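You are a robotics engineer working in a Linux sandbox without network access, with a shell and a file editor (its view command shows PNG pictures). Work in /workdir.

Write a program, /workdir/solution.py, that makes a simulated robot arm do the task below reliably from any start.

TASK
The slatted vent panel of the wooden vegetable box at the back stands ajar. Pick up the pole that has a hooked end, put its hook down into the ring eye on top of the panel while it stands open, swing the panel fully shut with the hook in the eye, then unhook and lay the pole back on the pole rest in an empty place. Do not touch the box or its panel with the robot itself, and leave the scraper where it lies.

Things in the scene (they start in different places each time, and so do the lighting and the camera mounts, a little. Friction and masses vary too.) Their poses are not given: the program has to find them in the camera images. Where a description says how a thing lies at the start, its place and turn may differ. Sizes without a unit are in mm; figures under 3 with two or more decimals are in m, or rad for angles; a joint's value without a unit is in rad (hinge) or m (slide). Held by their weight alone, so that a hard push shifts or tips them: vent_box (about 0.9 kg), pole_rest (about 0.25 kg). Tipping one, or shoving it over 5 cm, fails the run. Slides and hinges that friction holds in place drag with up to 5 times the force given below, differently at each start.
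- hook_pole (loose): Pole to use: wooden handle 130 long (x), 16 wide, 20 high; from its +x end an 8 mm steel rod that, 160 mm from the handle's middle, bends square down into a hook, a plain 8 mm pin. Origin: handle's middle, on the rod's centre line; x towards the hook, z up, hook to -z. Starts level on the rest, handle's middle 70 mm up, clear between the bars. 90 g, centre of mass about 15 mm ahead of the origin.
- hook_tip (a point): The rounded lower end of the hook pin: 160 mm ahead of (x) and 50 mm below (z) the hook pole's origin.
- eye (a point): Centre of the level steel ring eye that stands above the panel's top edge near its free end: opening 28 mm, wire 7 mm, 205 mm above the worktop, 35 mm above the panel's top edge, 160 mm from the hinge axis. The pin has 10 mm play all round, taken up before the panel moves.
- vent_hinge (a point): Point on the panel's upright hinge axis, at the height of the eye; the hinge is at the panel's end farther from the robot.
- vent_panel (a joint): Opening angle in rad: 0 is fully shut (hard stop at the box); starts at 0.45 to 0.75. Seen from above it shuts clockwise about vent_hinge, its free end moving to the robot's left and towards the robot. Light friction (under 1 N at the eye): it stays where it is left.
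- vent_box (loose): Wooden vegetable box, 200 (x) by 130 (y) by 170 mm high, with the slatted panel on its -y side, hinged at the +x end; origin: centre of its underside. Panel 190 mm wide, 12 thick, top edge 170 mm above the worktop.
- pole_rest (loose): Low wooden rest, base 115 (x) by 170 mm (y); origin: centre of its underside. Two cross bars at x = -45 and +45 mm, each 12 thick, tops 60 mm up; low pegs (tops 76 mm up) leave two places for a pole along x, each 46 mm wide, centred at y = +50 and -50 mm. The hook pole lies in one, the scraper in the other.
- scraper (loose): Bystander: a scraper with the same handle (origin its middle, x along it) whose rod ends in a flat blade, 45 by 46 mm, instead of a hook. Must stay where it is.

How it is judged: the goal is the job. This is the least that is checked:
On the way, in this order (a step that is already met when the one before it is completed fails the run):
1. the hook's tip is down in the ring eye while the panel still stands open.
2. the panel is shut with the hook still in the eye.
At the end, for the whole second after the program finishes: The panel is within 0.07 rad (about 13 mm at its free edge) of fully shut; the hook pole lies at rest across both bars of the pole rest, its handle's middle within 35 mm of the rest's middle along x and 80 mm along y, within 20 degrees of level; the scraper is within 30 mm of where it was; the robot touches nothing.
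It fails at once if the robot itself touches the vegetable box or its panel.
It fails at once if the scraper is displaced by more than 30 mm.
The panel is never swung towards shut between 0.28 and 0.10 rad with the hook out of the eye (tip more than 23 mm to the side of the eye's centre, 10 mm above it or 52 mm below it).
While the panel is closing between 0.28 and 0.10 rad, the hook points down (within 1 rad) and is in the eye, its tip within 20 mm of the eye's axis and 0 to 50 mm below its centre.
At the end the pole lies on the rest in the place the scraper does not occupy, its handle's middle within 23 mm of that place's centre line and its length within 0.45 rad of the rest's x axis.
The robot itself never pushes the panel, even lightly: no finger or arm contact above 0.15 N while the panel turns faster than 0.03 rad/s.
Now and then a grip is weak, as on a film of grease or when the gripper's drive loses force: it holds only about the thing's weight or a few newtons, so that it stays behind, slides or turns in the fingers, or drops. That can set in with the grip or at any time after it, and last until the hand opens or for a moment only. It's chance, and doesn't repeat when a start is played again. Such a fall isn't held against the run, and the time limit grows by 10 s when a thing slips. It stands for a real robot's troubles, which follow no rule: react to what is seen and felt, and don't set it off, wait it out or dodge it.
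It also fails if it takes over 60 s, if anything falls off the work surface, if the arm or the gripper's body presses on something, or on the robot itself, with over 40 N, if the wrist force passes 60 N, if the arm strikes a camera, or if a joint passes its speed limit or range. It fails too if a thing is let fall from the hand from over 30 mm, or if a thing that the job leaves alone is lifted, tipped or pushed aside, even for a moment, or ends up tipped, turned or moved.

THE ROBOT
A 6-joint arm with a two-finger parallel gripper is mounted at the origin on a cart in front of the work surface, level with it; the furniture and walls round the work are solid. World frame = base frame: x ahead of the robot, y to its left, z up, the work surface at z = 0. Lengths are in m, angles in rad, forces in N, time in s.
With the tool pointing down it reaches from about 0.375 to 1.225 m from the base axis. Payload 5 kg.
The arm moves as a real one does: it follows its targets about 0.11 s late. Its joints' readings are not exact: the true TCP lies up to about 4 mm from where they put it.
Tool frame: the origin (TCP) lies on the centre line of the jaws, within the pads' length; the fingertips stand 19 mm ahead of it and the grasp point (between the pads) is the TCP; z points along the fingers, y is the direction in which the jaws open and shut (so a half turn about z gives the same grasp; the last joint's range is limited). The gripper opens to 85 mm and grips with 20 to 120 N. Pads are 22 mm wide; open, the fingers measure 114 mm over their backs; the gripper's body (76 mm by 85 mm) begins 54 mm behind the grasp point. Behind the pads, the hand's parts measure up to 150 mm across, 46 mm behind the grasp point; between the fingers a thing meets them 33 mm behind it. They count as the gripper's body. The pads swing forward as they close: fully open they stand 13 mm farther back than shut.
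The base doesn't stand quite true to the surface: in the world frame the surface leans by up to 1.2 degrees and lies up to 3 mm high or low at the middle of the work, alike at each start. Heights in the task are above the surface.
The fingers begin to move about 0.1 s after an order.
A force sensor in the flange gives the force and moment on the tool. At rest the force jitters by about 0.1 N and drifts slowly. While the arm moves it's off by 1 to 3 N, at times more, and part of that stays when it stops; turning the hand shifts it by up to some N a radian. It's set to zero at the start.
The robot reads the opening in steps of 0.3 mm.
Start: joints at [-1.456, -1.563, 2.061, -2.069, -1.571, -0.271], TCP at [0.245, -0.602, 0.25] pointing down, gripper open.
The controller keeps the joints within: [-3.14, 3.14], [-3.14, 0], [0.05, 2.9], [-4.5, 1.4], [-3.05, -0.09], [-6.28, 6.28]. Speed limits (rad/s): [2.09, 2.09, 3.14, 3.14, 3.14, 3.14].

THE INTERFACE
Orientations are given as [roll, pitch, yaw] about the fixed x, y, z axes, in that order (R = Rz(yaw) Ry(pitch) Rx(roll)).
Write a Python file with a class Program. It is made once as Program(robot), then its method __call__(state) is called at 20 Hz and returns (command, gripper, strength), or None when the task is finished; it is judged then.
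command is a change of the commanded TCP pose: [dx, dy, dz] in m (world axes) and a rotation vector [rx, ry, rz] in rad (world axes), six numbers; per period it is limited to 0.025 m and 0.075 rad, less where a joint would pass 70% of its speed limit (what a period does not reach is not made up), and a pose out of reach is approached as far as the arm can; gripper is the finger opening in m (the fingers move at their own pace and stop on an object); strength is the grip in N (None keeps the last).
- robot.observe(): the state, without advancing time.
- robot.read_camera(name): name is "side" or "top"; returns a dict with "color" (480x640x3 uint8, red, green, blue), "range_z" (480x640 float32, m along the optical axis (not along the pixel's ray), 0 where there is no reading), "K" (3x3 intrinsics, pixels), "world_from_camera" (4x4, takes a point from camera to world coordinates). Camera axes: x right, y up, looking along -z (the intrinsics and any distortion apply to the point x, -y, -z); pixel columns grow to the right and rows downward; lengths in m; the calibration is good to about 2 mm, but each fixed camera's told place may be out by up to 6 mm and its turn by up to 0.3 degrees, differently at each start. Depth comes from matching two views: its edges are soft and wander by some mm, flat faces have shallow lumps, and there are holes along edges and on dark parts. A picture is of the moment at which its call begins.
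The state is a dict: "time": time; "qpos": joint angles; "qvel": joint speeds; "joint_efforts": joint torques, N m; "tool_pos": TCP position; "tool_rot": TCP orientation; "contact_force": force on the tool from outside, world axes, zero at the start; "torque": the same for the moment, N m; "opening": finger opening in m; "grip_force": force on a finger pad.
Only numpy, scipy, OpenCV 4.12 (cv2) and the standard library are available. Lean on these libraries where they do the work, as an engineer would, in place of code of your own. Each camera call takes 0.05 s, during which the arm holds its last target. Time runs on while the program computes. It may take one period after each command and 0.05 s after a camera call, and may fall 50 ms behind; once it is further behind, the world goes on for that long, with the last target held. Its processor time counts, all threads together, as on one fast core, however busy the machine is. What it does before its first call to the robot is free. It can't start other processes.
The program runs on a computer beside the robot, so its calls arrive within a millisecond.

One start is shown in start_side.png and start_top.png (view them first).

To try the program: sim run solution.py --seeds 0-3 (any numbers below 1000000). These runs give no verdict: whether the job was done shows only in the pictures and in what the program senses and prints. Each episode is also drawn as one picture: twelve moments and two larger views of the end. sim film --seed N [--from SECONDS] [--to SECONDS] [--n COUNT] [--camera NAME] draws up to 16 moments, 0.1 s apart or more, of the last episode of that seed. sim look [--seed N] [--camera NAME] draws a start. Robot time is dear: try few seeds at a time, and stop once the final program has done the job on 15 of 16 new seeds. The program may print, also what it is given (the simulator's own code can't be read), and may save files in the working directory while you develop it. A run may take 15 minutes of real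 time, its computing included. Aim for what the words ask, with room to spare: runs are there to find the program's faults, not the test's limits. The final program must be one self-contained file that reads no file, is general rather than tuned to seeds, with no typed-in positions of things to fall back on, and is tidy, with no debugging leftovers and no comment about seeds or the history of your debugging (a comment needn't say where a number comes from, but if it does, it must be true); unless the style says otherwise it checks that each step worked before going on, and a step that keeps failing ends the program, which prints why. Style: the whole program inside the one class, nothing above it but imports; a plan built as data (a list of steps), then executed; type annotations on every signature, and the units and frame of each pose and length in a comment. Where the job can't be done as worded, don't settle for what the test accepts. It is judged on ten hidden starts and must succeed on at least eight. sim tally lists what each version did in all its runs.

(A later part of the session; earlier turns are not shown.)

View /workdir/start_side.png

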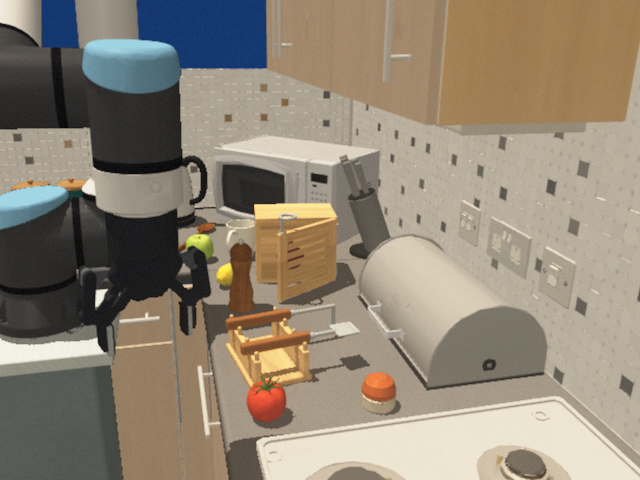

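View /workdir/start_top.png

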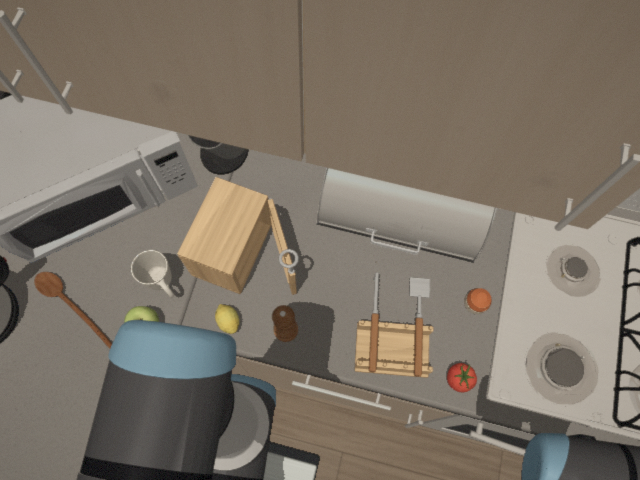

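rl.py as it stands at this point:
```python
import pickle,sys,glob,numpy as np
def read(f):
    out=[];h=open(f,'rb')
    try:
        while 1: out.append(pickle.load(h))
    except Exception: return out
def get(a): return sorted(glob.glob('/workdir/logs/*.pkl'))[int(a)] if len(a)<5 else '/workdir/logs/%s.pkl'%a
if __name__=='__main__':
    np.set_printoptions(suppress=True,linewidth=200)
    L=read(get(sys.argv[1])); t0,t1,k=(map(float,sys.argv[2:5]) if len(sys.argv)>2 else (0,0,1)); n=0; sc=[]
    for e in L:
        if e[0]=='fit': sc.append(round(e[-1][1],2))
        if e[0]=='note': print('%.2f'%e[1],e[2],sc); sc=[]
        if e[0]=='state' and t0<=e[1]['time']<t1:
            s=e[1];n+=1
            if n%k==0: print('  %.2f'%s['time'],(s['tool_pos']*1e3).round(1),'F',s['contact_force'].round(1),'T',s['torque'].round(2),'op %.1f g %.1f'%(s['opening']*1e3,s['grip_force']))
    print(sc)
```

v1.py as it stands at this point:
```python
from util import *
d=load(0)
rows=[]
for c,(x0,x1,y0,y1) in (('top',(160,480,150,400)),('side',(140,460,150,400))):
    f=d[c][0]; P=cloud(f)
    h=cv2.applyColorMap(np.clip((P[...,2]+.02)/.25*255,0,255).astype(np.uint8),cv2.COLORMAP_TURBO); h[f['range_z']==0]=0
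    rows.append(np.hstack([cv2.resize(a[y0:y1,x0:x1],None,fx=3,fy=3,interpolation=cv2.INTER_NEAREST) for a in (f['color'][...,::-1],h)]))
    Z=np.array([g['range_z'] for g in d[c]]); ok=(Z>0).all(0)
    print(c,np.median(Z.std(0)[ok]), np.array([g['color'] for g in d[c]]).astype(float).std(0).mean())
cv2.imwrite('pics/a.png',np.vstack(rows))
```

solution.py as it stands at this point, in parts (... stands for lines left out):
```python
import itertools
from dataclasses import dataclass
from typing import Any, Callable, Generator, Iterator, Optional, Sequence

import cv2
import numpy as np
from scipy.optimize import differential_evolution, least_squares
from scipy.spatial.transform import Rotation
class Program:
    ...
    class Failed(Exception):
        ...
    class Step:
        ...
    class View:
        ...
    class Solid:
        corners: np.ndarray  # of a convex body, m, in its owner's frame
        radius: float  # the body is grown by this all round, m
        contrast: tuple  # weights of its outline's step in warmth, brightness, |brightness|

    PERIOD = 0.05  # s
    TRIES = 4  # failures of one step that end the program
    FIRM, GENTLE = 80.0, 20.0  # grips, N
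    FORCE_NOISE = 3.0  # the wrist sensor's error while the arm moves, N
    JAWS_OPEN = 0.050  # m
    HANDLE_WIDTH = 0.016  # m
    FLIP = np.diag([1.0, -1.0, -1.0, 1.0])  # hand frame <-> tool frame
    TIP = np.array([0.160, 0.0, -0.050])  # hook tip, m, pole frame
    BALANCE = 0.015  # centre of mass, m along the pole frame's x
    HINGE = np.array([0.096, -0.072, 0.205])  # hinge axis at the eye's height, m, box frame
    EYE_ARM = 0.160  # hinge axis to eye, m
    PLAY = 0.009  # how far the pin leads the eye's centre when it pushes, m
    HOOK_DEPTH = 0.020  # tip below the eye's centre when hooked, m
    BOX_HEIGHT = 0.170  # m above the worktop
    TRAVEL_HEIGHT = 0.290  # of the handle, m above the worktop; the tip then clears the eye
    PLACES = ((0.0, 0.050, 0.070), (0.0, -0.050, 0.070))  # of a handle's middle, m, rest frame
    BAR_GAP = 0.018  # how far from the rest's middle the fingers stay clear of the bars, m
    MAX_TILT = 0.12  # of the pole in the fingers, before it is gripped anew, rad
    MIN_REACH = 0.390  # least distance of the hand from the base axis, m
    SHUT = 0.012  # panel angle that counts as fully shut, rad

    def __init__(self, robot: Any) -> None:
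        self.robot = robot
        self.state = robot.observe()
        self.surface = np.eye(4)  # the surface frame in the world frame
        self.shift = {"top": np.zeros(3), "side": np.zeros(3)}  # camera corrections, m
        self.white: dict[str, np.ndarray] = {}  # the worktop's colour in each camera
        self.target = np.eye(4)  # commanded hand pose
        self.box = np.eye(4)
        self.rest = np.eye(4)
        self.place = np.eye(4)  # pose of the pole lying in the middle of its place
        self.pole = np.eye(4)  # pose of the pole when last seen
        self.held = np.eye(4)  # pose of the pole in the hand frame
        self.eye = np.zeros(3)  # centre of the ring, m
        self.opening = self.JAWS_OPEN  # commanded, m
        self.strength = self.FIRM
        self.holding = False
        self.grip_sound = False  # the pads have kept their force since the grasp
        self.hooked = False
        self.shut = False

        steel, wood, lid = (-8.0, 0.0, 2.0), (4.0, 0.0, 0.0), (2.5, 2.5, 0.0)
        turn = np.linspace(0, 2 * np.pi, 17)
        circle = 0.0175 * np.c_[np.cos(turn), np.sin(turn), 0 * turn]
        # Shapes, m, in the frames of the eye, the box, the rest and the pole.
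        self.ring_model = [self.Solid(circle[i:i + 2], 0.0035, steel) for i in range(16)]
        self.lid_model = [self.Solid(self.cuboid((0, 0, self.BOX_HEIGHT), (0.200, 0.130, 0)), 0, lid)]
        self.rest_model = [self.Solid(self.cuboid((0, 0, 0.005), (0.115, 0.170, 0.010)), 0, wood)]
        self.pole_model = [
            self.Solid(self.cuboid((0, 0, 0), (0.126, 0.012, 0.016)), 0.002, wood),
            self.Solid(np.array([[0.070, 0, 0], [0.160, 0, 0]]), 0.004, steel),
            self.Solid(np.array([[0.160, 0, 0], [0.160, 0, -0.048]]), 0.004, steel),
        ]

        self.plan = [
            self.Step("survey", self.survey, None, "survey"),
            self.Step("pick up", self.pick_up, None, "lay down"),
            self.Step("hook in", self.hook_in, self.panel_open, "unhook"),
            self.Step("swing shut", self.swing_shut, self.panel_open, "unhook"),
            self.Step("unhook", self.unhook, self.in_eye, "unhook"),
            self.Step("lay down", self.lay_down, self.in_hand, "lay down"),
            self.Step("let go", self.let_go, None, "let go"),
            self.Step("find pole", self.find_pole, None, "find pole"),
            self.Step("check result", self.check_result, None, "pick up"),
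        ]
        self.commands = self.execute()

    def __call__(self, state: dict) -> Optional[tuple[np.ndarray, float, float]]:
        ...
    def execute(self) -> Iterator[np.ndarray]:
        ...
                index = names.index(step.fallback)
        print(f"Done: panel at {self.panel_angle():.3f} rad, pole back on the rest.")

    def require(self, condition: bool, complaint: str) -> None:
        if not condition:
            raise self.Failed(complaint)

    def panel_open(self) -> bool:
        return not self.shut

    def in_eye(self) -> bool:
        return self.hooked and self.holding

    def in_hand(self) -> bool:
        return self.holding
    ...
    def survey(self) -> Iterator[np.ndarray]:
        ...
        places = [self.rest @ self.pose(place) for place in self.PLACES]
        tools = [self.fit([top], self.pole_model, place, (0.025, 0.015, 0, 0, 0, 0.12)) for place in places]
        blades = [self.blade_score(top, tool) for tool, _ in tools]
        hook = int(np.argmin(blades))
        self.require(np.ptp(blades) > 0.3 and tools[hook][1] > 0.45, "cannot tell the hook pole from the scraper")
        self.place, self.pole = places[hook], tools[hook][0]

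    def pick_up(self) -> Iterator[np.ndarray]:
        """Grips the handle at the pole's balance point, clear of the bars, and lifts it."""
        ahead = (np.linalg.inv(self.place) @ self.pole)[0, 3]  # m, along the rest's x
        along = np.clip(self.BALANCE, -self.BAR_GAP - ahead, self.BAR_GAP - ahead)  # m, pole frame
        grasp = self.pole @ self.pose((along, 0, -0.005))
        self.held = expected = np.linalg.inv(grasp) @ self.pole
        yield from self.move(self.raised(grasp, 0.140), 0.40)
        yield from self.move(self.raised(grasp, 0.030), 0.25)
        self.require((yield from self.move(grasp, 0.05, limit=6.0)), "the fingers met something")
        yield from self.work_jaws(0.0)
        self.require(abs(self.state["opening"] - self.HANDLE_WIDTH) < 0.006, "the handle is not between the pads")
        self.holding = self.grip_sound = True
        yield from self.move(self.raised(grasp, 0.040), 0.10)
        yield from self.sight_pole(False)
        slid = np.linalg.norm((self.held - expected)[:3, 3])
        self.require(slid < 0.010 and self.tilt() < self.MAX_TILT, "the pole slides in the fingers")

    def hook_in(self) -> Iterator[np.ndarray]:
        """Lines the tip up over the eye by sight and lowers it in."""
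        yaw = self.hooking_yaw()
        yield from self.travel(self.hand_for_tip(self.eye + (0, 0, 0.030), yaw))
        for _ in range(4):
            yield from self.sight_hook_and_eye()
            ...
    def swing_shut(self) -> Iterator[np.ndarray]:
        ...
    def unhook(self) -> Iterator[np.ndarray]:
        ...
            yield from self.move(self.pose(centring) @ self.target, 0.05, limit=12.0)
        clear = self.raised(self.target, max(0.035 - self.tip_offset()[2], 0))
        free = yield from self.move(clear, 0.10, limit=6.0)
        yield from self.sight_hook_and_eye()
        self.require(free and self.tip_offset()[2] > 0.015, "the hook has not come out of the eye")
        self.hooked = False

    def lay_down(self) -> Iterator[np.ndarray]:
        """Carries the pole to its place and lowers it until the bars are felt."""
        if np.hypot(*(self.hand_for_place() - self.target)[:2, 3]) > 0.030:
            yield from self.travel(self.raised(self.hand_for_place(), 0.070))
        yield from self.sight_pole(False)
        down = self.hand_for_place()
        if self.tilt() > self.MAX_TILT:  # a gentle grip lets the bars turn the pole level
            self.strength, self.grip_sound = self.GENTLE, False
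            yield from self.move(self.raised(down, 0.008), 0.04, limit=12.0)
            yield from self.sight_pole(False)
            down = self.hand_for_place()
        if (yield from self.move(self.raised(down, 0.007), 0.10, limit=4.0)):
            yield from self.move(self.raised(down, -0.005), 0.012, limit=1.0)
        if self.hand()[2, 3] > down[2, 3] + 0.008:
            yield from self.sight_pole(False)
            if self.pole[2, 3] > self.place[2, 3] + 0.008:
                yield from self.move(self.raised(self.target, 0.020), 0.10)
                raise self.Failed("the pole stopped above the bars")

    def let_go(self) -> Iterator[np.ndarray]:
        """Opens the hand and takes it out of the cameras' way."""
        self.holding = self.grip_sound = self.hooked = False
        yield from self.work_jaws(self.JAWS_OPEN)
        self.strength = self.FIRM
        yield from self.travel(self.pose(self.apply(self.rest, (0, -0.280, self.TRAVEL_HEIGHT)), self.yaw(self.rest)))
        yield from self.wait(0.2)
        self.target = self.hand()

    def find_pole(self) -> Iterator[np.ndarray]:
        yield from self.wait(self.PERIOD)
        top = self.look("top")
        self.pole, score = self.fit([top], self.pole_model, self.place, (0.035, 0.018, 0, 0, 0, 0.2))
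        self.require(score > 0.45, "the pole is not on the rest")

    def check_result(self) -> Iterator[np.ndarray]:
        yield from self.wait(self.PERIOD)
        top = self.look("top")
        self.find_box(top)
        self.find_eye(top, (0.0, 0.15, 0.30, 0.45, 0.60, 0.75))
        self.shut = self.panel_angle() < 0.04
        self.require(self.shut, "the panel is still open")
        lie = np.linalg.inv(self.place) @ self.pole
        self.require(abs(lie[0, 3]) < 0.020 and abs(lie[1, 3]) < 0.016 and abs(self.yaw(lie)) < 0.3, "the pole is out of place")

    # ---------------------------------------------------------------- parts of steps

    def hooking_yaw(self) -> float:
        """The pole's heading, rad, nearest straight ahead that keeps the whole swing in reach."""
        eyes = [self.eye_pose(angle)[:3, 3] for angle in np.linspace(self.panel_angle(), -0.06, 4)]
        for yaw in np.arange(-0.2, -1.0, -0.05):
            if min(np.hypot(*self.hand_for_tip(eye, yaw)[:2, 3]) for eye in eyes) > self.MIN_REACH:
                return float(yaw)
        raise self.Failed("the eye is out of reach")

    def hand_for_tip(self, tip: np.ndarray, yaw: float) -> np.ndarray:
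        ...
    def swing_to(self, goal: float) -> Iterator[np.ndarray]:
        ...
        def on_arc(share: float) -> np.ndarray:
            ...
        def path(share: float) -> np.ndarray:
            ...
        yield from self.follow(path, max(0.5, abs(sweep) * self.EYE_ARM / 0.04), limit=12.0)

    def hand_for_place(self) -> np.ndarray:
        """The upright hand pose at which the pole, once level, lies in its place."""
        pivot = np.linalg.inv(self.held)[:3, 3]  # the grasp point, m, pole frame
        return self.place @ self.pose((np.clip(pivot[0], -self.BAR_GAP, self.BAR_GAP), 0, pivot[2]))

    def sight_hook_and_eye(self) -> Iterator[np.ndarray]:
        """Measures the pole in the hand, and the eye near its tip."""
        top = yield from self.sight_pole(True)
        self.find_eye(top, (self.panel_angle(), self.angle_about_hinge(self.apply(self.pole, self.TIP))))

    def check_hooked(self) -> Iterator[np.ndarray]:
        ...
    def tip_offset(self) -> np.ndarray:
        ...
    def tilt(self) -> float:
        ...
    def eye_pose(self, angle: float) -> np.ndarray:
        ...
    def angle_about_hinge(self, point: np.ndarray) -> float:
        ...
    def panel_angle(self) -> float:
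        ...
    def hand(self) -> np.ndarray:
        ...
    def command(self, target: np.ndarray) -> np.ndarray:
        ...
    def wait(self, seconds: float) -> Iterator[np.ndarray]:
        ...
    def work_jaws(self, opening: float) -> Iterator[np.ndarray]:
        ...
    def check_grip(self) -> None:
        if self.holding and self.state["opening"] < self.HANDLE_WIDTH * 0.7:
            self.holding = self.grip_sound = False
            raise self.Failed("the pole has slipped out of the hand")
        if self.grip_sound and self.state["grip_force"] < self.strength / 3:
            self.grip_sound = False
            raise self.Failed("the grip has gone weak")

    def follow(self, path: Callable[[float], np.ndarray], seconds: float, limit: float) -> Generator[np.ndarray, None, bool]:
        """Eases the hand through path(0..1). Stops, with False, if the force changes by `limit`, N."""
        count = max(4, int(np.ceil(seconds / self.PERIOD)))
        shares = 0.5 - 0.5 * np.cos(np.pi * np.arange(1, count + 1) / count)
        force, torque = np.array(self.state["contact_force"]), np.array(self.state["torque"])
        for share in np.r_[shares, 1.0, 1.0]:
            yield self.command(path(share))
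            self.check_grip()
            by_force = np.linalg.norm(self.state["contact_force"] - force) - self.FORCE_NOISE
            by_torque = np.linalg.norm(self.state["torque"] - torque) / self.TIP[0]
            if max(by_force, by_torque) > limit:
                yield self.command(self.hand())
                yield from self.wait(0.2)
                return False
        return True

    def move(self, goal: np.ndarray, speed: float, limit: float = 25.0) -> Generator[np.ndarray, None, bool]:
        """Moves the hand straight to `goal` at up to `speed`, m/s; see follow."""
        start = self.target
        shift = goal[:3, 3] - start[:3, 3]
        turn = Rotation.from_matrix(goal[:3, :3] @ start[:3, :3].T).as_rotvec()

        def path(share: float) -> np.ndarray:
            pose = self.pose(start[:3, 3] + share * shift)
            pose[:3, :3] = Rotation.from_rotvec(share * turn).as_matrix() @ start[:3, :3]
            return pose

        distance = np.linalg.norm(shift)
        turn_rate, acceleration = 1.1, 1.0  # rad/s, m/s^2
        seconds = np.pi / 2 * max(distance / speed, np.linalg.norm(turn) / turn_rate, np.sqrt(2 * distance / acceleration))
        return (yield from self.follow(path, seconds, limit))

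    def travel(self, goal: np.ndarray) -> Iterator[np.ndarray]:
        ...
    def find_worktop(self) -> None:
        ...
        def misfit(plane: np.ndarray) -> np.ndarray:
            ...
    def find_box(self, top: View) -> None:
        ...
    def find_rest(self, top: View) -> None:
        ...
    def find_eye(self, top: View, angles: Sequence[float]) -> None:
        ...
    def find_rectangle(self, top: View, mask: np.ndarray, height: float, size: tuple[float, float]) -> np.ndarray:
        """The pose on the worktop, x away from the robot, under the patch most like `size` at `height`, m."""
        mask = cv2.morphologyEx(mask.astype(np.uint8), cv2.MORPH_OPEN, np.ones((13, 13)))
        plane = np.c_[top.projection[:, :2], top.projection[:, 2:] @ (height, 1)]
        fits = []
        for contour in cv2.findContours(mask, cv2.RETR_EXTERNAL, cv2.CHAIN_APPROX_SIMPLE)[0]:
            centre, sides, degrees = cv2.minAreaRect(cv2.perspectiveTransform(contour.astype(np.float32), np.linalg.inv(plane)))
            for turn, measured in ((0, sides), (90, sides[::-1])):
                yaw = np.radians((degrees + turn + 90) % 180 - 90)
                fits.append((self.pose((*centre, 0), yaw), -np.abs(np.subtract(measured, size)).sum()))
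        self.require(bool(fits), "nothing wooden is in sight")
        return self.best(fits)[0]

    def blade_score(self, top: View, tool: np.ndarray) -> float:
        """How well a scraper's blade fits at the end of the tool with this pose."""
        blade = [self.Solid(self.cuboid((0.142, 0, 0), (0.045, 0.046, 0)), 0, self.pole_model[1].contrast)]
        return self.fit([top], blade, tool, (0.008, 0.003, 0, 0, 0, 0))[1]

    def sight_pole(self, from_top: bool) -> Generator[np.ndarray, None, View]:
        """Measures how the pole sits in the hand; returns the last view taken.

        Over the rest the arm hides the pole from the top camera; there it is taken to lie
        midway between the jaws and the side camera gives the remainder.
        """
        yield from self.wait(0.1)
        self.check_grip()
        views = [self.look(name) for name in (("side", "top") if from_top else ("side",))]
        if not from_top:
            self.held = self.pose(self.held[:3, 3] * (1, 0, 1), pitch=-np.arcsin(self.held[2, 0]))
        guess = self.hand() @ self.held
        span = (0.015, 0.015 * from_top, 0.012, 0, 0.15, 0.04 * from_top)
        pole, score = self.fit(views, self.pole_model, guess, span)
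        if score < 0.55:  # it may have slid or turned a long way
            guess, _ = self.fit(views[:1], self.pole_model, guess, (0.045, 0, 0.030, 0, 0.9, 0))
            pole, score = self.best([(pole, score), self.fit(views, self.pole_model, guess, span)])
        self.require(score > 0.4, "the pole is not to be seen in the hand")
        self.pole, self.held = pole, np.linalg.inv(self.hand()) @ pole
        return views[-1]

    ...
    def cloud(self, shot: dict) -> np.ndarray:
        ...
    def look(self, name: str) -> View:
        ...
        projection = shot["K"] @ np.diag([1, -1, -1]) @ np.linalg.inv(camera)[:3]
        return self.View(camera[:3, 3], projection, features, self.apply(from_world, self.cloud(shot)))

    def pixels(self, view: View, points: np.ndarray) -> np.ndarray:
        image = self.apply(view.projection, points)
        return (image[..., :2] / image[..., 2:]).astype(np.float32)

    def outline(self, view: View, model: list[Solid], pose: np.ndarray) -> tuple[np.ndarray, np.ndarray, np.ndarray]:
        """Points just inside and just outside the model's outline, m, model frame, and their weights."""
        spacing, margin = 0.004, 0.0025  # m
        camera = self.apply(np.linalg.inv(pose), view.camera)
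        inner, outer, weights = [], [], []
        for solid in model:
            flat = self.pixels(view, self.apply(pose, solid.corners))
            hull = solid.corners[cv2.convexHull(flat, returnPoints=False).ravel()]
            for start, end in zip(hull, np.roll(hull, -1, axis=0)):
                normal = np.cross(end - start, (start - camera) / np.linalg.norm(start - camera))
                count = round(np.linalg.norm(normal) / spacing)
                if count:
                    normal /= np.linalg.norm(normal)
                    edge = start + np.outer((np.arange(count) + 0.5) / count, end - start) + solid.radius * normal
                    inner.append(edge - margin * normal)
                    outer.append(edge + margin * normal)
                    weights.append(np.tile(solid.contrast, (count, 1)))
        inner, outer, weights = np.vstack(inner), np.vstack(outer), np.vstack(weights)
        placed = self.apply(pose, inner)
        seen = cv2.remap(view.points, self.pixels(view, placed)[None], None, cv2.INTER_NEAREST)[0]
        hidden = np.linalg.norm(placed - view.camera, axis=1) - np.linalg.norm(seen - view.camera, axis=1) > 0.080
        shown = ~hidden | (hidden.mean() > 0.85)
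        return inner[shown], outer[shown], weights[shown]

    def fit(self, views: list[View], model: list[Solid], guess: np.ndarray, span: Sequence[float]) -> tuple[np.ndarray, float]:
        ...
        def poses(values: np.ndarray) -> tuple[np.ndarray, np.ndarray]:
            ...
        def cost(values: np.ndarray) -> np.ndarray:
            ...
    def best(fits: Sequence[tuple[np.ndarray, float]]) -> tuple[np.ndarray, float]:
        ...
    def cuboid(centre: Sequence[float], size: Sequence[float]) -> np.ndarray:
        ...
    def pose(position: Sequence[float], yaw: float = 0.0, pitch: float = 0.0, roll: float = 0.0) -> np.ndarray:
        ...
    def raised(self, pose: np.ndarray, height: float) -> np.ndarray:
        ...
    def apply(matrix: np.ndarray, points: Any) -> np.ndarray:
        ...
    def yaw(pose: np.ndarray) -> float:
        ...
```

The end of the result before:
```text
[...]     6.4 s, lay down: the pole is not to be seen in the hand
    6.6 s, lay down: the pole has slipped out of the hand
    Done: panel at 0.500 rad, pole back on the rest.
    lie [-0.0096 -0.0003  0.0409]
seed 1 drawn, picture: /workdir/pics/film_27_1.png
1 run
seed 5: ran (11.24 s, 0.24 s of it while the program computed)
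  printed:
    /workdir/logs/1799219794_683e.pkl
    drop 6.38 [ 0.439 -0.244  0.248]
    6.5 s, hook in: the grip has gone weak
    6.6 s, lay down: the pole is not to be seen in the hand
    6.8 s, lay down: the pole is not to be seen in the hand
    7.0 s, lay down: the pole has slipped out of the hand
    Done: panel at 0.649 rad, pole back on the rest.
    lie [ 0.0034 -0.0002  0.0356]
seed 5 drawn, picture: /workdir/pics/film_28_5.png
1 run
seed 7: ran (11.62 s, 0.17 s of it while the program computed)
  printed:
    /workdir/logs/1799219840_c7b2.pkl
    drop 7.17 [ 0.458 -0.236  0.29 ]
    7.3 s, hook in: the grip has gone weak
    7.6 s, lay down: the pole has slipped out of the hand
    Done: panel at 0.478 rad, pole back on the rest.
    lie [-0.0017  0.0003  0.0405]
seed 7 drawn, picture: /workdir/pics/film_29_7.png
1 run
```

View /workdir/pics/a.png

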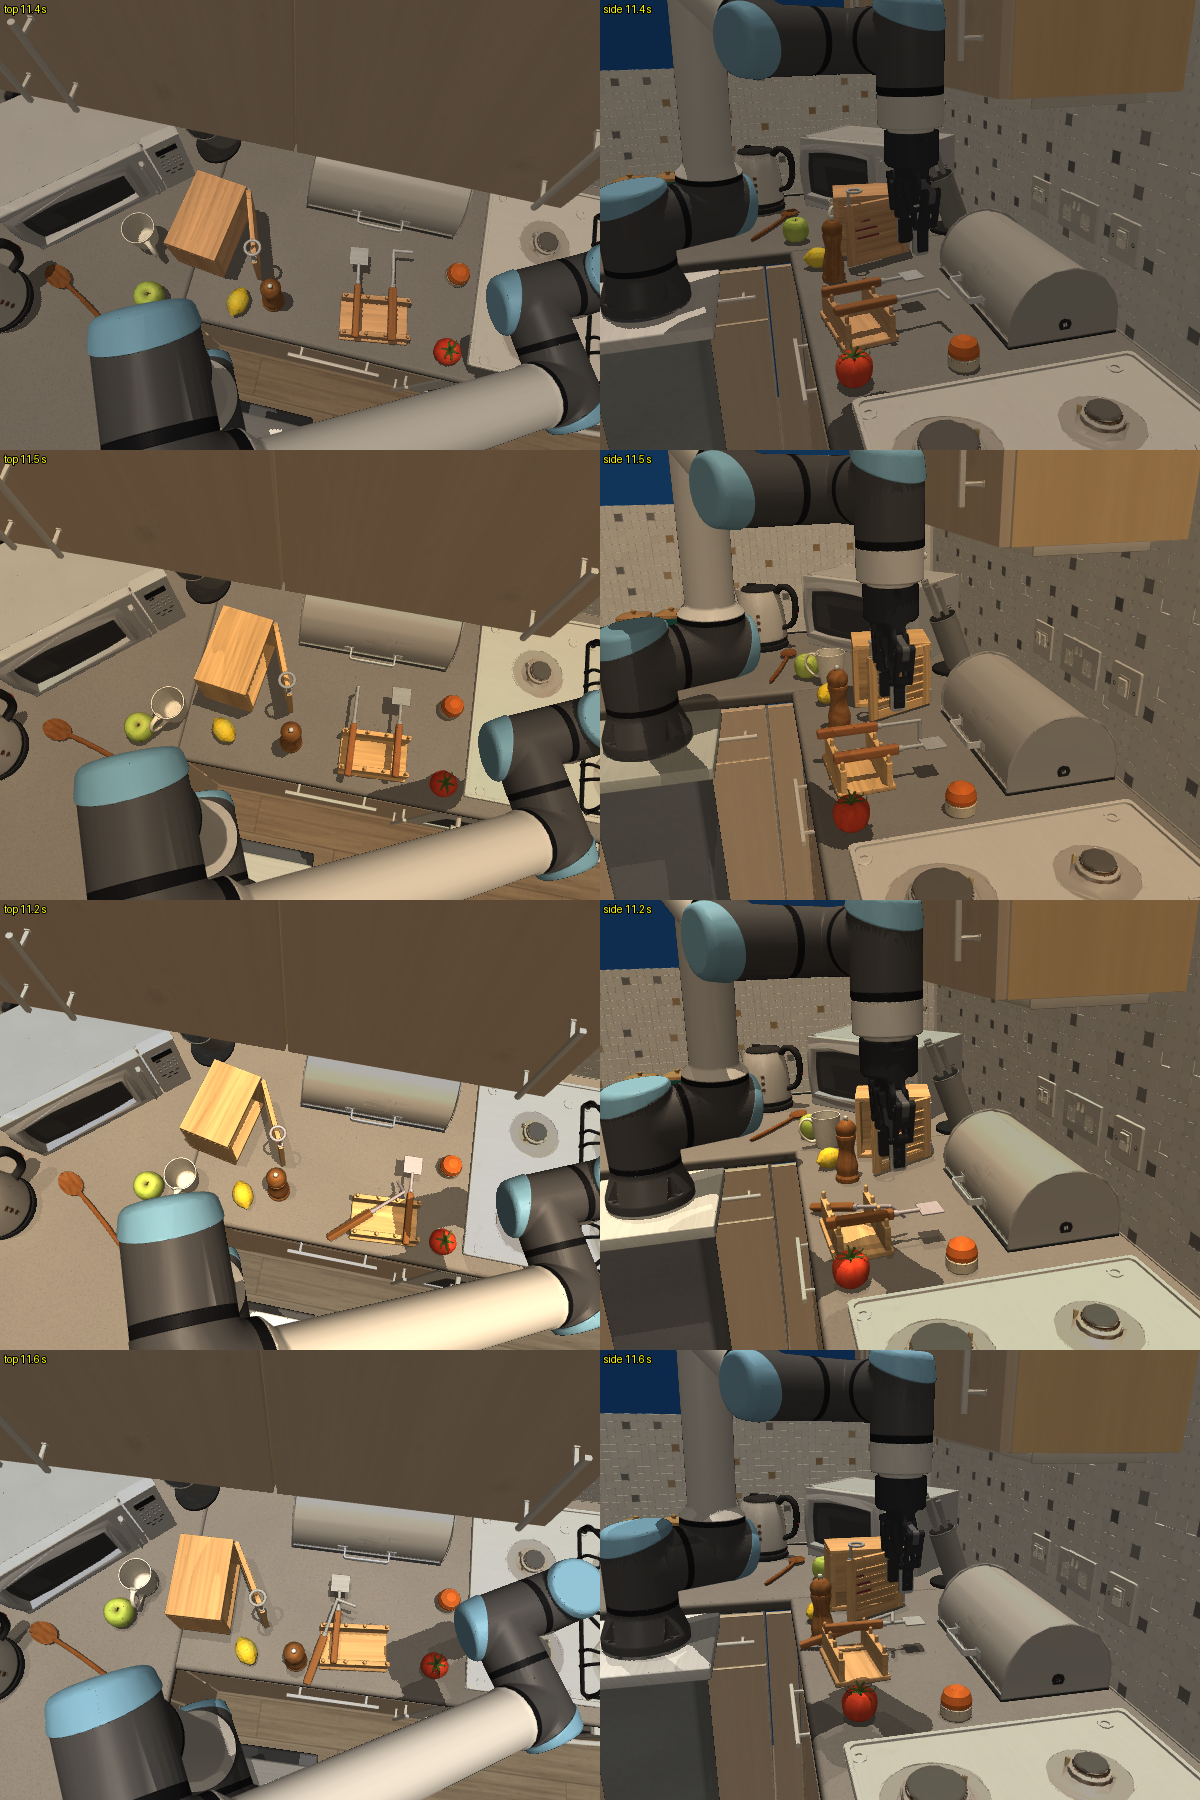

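```bash
cd /workdir; cat > ed.py <<'E'
import re
s=open('/workdir/solution.py').read()
def rep(a,b):
    global s
    assert s.count(a)==1,(s.count(a),a); s=s.replace(a,b)
def meth(name,new):
    global s
    i=s.index("    def %s("%name)
    m=re.search(r"\n\n    (def |# ---|@)",s[i:]); s=s[:i]+new.strip('\n')+s[i+m.start():]
def save(): open('/workdir/solution.py','w').write(s)
E
python3 - <<'E'
from ed import *
rep("    FIRM, GENTLE = 80.0, 20.0  # grips, N\n","    GENTLE, FIRM, HARDEST = 20.0, 80.0, 120.0  # grips, N\n")
rep("        self.pole = np.eye(4)  # pose of the pole when last seen\n","        self.pole = np.eye(4)  # pose of the pole when last seen, less its quarter turns\n        self.quarters = 0  # quarter turns of the pole about its length; +1: hook to its left\n")
rep("""            self.Step("hook in", self.hook_in, self.panel_open, "unhook"),
            self.Step("swing shut", self.swing_shut, self.panel_open, "unhook"),
""","""            self.Step("hook in", self.hook_in, self.can_work_panel, "unhook"),
            self.Step("swing shut", self.swing_shut, self.can_work_panel, "unhook"),
""")
rep("""    def panel_open(self) -> bool:
        return not self.shut
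""","""    def can_work_panel(self) -> bool:
        return not self.shut and self.quarters == 0 and self.tilt() < self.MAX_TILT
""")
meth("pick_up",'''
    def pick_up(self) -> Iterator[np.ndarray]:
        """Grips the handle and lifts it a little, to see whether it comes along."""
        grasp = self.grasp_in_place() if self.in_place() else self.grasp_astray()
        self.held = expected = np.linalg.inv(grasp) @ self.pole
        yield from self.move(self.raised(grasp, self.APPROACH_HEIGHT - grasp[2, 3]), 0.40)
        yield from self.move(self.raised(grasp, 0.030), 0.30)
        self.require((yield from self.move(grasp, 0.05, limit=6.0)), "the fingers met something")
        yield from self.work_jaws(0.0)
        width = self.HANDLE_SECTION[self.quarters % 2]
        self.require(abs(self.state["opening"] - width) < 0.0035, "the handle is not square between the pads")
        self.holding = self.grip_sound = True
        yield from self.move(self.raised(grasp, 0.040), 0.10, limit=10.0)
        if self.in_place():
            yield from self.sight_pole(False)
            slid = np.linalg.norm((self.held - expected)[:3, 3])
            self.require(slid < 0.010 and self.tilt() < self.MAX_TILT, "the pole slides in the fingers")
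''')
rep("    HANDLE_WIDTH = 0.016  # m\n","    HANDLE_SECTION = (0.016, 0.020)  # width and height, m\n")
rep("self.HANDLE_WIDTH * 0.7","self.HANDLE_SECTION[0] * 0.7")
rep("    PLACES =","    APPROACH_HEIGHT = 0.240  # of the empty hand, m above the worktop; the fingers clear the eye\n    PLACES =")
rep("    MIN_REACH =","""    PEG = np.array([0.0, 0.024, 0.006])  # inner top edge of a place's left pegs, m, place frame
    # The open hand as columns that reach up from a height: half x, half y, height, m, hand frame.
    HAND_COLUMNS = ((0.019, 0.045, -0.022), (0.028, 0.075, 0.040), (0.045, 0.050, 0.050), (0.065, 0.065, 0.150))
    MIN_REACH =""")
meth("lay_down",'''
    def lay_down(self) -> Iterator[np.ndarray]:
        """Carries the pole to its place and lowers it until the rest is felt."""
        above = self.raised(self.hand_for_place(), 0.070)
        if np.abs(above - self.target)[:2].max() > 0.030:
            yield from self.travel(above)
        yield from self.sight_pole(False)
        if self.tilt() > self.MAX_TILT:  # a gentle grip lets the bars turn the pole level
            self.strength, self.grip_sound = self.GENTLE, False
            yield from self.move(self.raised(self.hand_for_place(), 0.004), 0.04, limit=12.0)
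            yield from self.sight_pole(False)
        down = self.hand_for_place()
        if self.quarters:
            down = self.hand_for_righting()
            yield from self.move(self.raised(self.target, max(down[2, 3] + 0.020 - self.target[2, 3], 0)), 0.10)
        if (yield from self.move(self.raised(down, 0.007), 0.10, limit=4.0)):
            yield from self.move(self.raised(down, -0.005), 0.012, limit=1.0)
        if self.hand()[2, 3] > down[2, 3] + 0.010:
            yield from self.sight_pole(False)
            if self.pole[2, 3] > down[2, 3] + 0.015:
                yield from self.move(self.raised(self.target, 0.020), 0.10)
                raise self.Failed("the pole stopped above the rest")
''')
meth("find_pole",'''
    def find_pole(self) -> Iterator[np.ndarray]:
        """Finds the pole, in its place or wherever it has fallen, and which way up it lies."""
        yield from self.wait(self.PERIOD)
        top, side = self.look("top"), self.look("side")
        rest, _ = self.fit([top], self.rest_model, self.rest, (0.020, 0.020, 0, 0, 0, 0.15))
        self.rest, self.place = rest, rest @ np.linalg.inv(self.rest) @ self.place
        self.obstacles = top.points[np.isfinite(top.points[..., 2])]
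        fits = [self.fit_lying_pole(top, side, self.place)]
        if fits[0][1] < 0.6:
            fits += [self.fit_lying_pole(top, side, guess) for guess in self.handle_guesses(top)]
        pole, score = self.best(fits)
        self.require(score > 0.45, "the pole is not in sight")
        self.quarters = round(Rotation.from_matrix(pole[:3, :3]).as_euler("xyz")[0] / (np.pi / 2))
        self.pole = self.pose(pole[:3, 3], self.yaw(pole), -np.arcsin(pole[2, 0]))
''')
meth("check_result",'''
    def check_result(self) -> Iterator[np.ndarray]:
        yield from self.wait(self.PERIOD)
        top = self.look("top")
        self.box, _ = self.fit([top], self.lid_model, self.box, (0.020, 0.020, 0, 0, 0, 0.15))
        self.find_eye(top, np.arange(0, 1.0, 0.15))
        self.shut = self.panel_angle() < 3 * self.SHUT
        self.require(self.quarters == 0, "the pole does not lie hook down")
        self.require(self.in_place(), "the pole is out of its place")
        self.require(self.shut, "the panel is still open")
''')
rep("    def hooking_yaw(",'''    def in_place(self) -> bool:
        """Whether the pole, when last seen, lay level on the bars between its pegs."""
        lie = np.linalg.inv(self.place) @ self.pole
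        return bool(np.all(np.abs(lie[:3, 3]) < (0.022, 0.017, 0.008)) and abs(self.yaw(lie)) < 0.35 and abs(lie[2, 0]) < 0.1)

    def grasp_in_place(self) -> np.ndarray:
        """The hand pose on the handle as near the balance point as the bars allow."""
        ahead = (np.linalg.inv(self.place) @ self.pole)[0, 3]  # m, along the rest's x
        along = np.clip(self.BALANCE, -self.BAR_GAP - ahead, self.BAR_GAP - ahead)  # m, pole frame
        return self.pose(self.apply(self.pole, (along, 0, -0.005)), self.yaw(self.pole))

    def grasp_astray(self) -> np.ndarray:
        """A hand pose on the handle of a fallen pole at which the hand clears all round it."""
        self.require(abs(self.quarters) < 2 and abs(self.pole[2, 0]) < 0.5, "the pole lies upside down or too steeply")
        bars = self.apply(self.rest, [(x, y, 0.060) for x in (-0.051, -0.039, 0.039, 0.051) for y in np.arange(-0.085, 0.086, 0.001)])
        # High points near the rest are the parked arm; those beyond it are the cupboards.
        fixed = (self.obstacles[:, 2] < self.APPROACH_HEIGHT) | (self.obstacles[:, 0] > self.rest[0, 3] + 0.120)
        points = np.vstack([self.obstacles[fixed & (self.obstacles[:, 2] > 0.012)], bars])
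        for along in (0.015, 0.005, 0.025, -0.005, 0.035, -0.015, -0.025, -0.035):  # m, pole frame
            x, y, z = self.apply(self.pole, (along, 0, -0.002))
            grasp = self.pose((x, y, max(z, 0.023)), self.yaw(self.pole))
            local = self.apply(np.linalg.inv(grasp), points)  # m, hand frame
            local = local[(np.abs(local[:, 1]) > 0.020) | (local[:, 2] > 0.040)]  # all but the pole
            hits = sum(np.sum((np.abs(local[:, :2]) < column[:2]).all(axis=1) & (local[:, 2] > column[2])) for column in self.HAND_COLUMNS)
            if hits < 8 and np.hypot(x, y) > self.MIN_REACH - 0.015:
                return grasp
        raise self.Failed("there is no room for the hand round the fallen pole")

    def hooking_yaw(''')
rep("    def sight_hook_and_eye(",'''    def hand_for_righting(self) -> np.ndarray:
        """The hand pose that leans a pole held on its side on the pegs, to roll hook down when let go."""
        side = self.quarters
        on_pegs = self.pose(self.PEG * (1, -side, 1), roll=-side * 0.44) @ self.pose((0, side * 0.002, self.HANDLE_SECTION[0] / 2))
        return self.place @ on_pegs @ np.linalg.inv(self.place) @ self.hand_for_place()

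    def sight_hook_and_eye(''')
rep("    def blade_score(",'''    def handle_guesses(self, top: View) -> list[np.ndarray]:
        """Level poses at the few places where the picture shows a brown bar of the handle's size."""
        warmth = np.clip(top.features[..., 0], 0, 0.7)
        bands = np.zeros((3, 61, 61), np.float32)  # the bar and its two flanks, in pixels
        for band, rows in zip(bands, (slice(28, 33), slice(20, 24), slice(37, 41))):
            band[rows, 5:56] = 1
        angles = np.arange(0, 180, 10)  # degrees, in the picture
        responses = []
        for angle in angles:
            kernels = [cv2.warpAffine(band, cv2.getRotationMatrix2D((30, 30), -float(angle), 1), (61, 61)) for band in bands]
            bar, left, right = (cv2.filter2D(warmth, -1, kernel / kernel.sum()) for kernel in kernels)
            responses.append((bar - np.maximum(left, right)) * (bar > 0.45))
        height = top.points[..., 2]
        response = np.max(responses, axis=0) * (cv2.dilate(((height > -0.01) & (height < 0.2)).astype(np.uint8), None) > 0)
        guesses = []
        for _ in range(4):
            column, row = cv2.minMaxLoc(response)[3]
            angle = np.radians(angles[np.argmax([each[row, column] for each in responses])])
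            ends = np.float32([[(column + k * np.cos(angle), row + k * np.sin(angle)) for k in (-20, 20)]])
            level = np.nanmax(height[max(row - 2, 0):row + 3, max(column - 2, 0):column + 3]) - 0.005
            back, front = self.unproject(top, ends, level)[0]
            guesses.append(self.pose((*(back + front) / 2, level), np.arctan2(*(front - back)[::-1])))
            cv2.line(response, *map(tuple, ends[0].astype(int).tolist()), 0, 13)
        return guesses

    def fit_lying_pole(self, top: View, side: View, guess: np.ndarray) -> tuple[np.ndarray, float]:
        """Fits the handle, then tries the rod at both ends and the hook on all sides. The scraper scores 0."""
        handle, _ = self.fit([top, side], self.pole_model[:1], guess, (0.030, 0.015, 0.025, 0, 0.45, 0.25))
        ways = [handle @ self.pose((0, 0, 0), yaw, roll=roll) for yaw in (0, np.pi) for roll in np.arange(4) * np.pi / 2]
        way, _ = self.best([self.fit([top, side], self.pole_model, way, (0, 0, 0, 0.7, 0, 0)) for way in ways])
        pole, score = self.fit([top, side], self.pole_model, way, (0.008, 0.004, 0.004, 0.2, 0.06, 0.06))
        level = self.pose(pole[:3, 3], self.yaw(pole), -np.arcsin(pole[2, 0]))
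        return pole, score * (self.blade_score(top, level) < 0.45)

    def blade_score(''')
rep("""        plane = np.c_[top.projection[:, :2], top.projection[:, 2:] @ (height, 1)]
""","")
rep("cv2.perspectiveTransform(contour.astype(np.float32), np.linalg.inv(plane))","self.unproject(top, contour, height)")
rep("    def outline(",'''    def unproject(self, view: View, pixels: np.ndarray, height: float) -> np.ndarray:
        """x and y, m, of what is seen in these pixels, if it lies at `height`, m."""
        plane = np.c_[view.projection[:, :2], view.projection[:, 2:] @ (height, 1)]
        return cv2.perspectiveTransform(pixels.astype(np.float32), np.linalg.inv(plane))

    def outline(''')
rep("        self.eye = np.zeros(3)","        self.obstacles = np.empty((0, 3))  # points seen while the arm was parked, m\n        self.eye = np.zeros(3)")
rep("""        guess = self.hand() @ self.held
""","""        turned = self.pose((0, 0, 0), roll=self.quarters * np.pi / 2)
        model = [replace(solid, corners=self.apply(turned, solid.corners)) for solid in self.pole_model]
        guess = self.hand() @ self.held
""")
rep("self.fit(views, self.pole_model, guess, span)\n        if","self.fit(views, model, guess, span)\n        if")
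rep("self.fit(views[:1], self.pole_model,","self.fit(views[:1], model,")
rep("self.fit(views, self.pole_model, guess, span)])","self.fit(views, model, guess, span)])")
rep("import dataclass","import dataclass, replace")
rep("""            self.grip_sound = False
            raise self.Failed("the grip has gone weak")""","""            self.strength, self.grip_sound = self.HARDEST, False
            raise self.Failed("the grip has gone weak")""")
rep("""        for share in np.r_[shares, 1.0, 1.0]:
            yield self.command(path(share))
            self.check_grip()
""","""        for share, stride in zip(np.r_[shares, 1, 1], np.r_[np.diff(shares), 0, 0, 0]):
            yield self.command(path(share))
            try:
                self.check_grip()
            except self.Failed:  # a jolt would shake a loose pole out
                for braking in share + stride * np.cumsum((0.8, 0.6, 0.4, 0.2)):
                    yield self.command(path(min(braking, 1)))
                raise
""")
rep("turn_rate, acceleration = 1.1, 1.0  # rad/s, m/s^2","turn_rate = 1.1  # rad/s\n        acceleration = 0.5 if self.holding and not self.grip_sound else 1.0  # m/s^2")
save()
E
cat > t4.py <<'E'
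from rl import *; import cv2,time
from solution import Program
np.set_printoptions(suppress=True,precision=3)
class R:
    def __init__(s,L):
        sh=[e for e in L if e[0]=='shot']; s.st=sh[0][2]
        s.first={n:[e[3] for e in sh if e[1]==n][0] for n in('top','side')}; s.last={n:[e[3] for e in sh if e[1]==n][-1] for n in('top','side')}; s.cur=s.first
    def read_camera(s,n): return s.cur[n]
    def observe(s): return s.st
tiles=[]
for a in sys.argv[1:]:
    r=R(read(get(a))); p=Program(r); list(p.survey()); r.cur=r.last
    f=p.fit_lying_pole
    def g(*a):
        x=f(*a); print('    ',a[2][:3,3],x[0][:3,3],round(x[1],2)); return x
    p.fit_lying_pole=g
    t=time.process_time()
    try:
        list(p.find_pole()); print(a,'q',p.quarters,(np.linalg.inv(p.place)@p.pole)[:3,3],'yaw %.2f slope %.2f'%(p.yaw(p.pole),p.pole[2,0]),p.in_place(),'t %.2f'%(time.process_time()-t))
        if not p.in_place(): print('   grasp',(np.linalg.inv(p.pole)@p.grasp_astray())[:3,3])
    except p.Failed as e: print(a,'FAILED',e,'t %.2f'%(time.process_time()-t))
    T=p.pole@p.pose((0,0,0),roll=p.quarters*np.pi/2)
    for n in ('top','side'):
        v=p.look(n); s=3
        im=cv2.resize(r.last[n]['color'][...,::-1],None,fx=s,fy=s,interpolation=cv2.INTER_CUBIC)
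        a,b,_=p.outline(v,p.pole_model,T)
        for u in p.pixels(v,p.apply(T,(a+b)/2)): cv2.circle(im,tuple(((u+.5)*s-.5).round().astype(int).tolist()),1,(0,255,0),-1)
        u=p.pixels(v,p.apply(T,[.05,0,0]))*s
        tiles.append(cv2.getRectSubPix(im,(480,400),tuple(map(float,u))))
while len(tiles)%4: tiles.append(tiles[0]*0)
cv2.imwrite('pics/a.png',np.vstack([np.hstack(tiles[i:i+4]) for i in range(0,len(tiles),4)]))
E
OMP_NUM_THREADS=1 python3 t4.py -1 -2 -3 -4 -5 -6 -7 -8
```

View /workdir/pics/a.png

```text
     [ 0.457 -0.261  0.07 ] [ 0.438 -0.277  0.071] 0.23
     [0.328 0.459 0.011] [0.341 0.488 0.017] 0.35
     [0.355 0.521 0.012] [0.341 0.488 0.017] 0.36
     [ 0.397 -0.117  0.036] [ 0.403 -0.119  0.036] 0.69
     [ 0.467 -0.162  0.069] [ 0.459 -0.161  0.07 ] 0.0
-1 q -1 [-0.04   0.146 -0.034] yaw -0.24 slope 0.41 False t 3.18
-1 FAILED there is no room for the hand round the fallen pole t 3.43
     [ 0.425 -0.24   0.07 ] [ 0.415 -0.24   0.048] 0.24
     [0.309 0.451 0.01 ] [0.301 0.429 0.02 ] 0.44
     [ 0.391 -0.201  0.039] [ 0.395 -0.203  0.028] 0.78
     [0.35  0.508 0.014] [0.341 0.509 0.012] 0.4
     [ 0.437 -0.341  0.07 ] [ 0.432 -0.342  0.068] 0.0
-2 q -1 [-0.028  0.039 -0.042] yaw -0.88 slope 0.30 False t 3.28
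   grasp [-0.033  0.     0.005]
     [ 0.434 -0.204  0.07 ] [ 0.426 -0.193  0.069] 0.75
-3 q 0 [-0.007  0.012 -0.001] yaw 0.04 slope 0.00 True t 0.50
     [ 0.451 -0.301  0.07 ] [ 0.454 -0.287  0.067] 0.74
-4 q -1 [ 0.005  0.013 -0.003] yaw 0.15 slope 0.00 True t 0.56
     [ 0.434 -0.204  0.07 ] [ 0.432 -0.191  0.065] 0.23
     [0.323 0.458 0.009] [0.323 0.458 0.017] 0.48
     [0.339 0.527 0.009] [0.33  0.517 0.01 ] 0.4
     [ 0.453 -0.301  0.075] [ 0.445 -0.304  0.069] 0.0
     [ 0.422 -0.031  0.147] [ 0.432 -0.027  0.13 ] 0.29
-5 q 0 [-0.072  0.668 -0.053] yaw -1.81 slope -0.14 False t 3.35
   grasp [0.014 0.    0.008]
     [ 0.447 -0.255  0.07 ] [ 0.445 -0.262  0.071] 0.73
-6 q 0 [-0.002 -0.007  0.001] yaw 0.10 slope 0.01 True t 0.57
     [ 0.428 -0.202  0.07 ] [ 0.426 -0.204  0.07 ] 0.67
-7 q 0 [-0.002 -0.002 -0.   ] yaw 0.13 slope -0.00 True t 0.53
     [ 0.449 -0.249  0.07 ] [ 0.425 -0.266  0.077] 0.21
     [0.31  0.495 0.01 ] [0.321 0.511 0.012] 0.55
     [0.342 0.555 0.013] [0.328 0.542 0.017] 0.43
     [ 0.451 -0.148  0.07 ] [ 0.443 -0.149  0.069] 0.0
     [0.623 0.339 0.795] [0.618 0.341 0.819] 0.08
-8 q 0 [-0.041  0.769 -0.058] yaw -2.22 slope -0.16 False t 3.94
   grasp [0.013 0.    0.014]
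```

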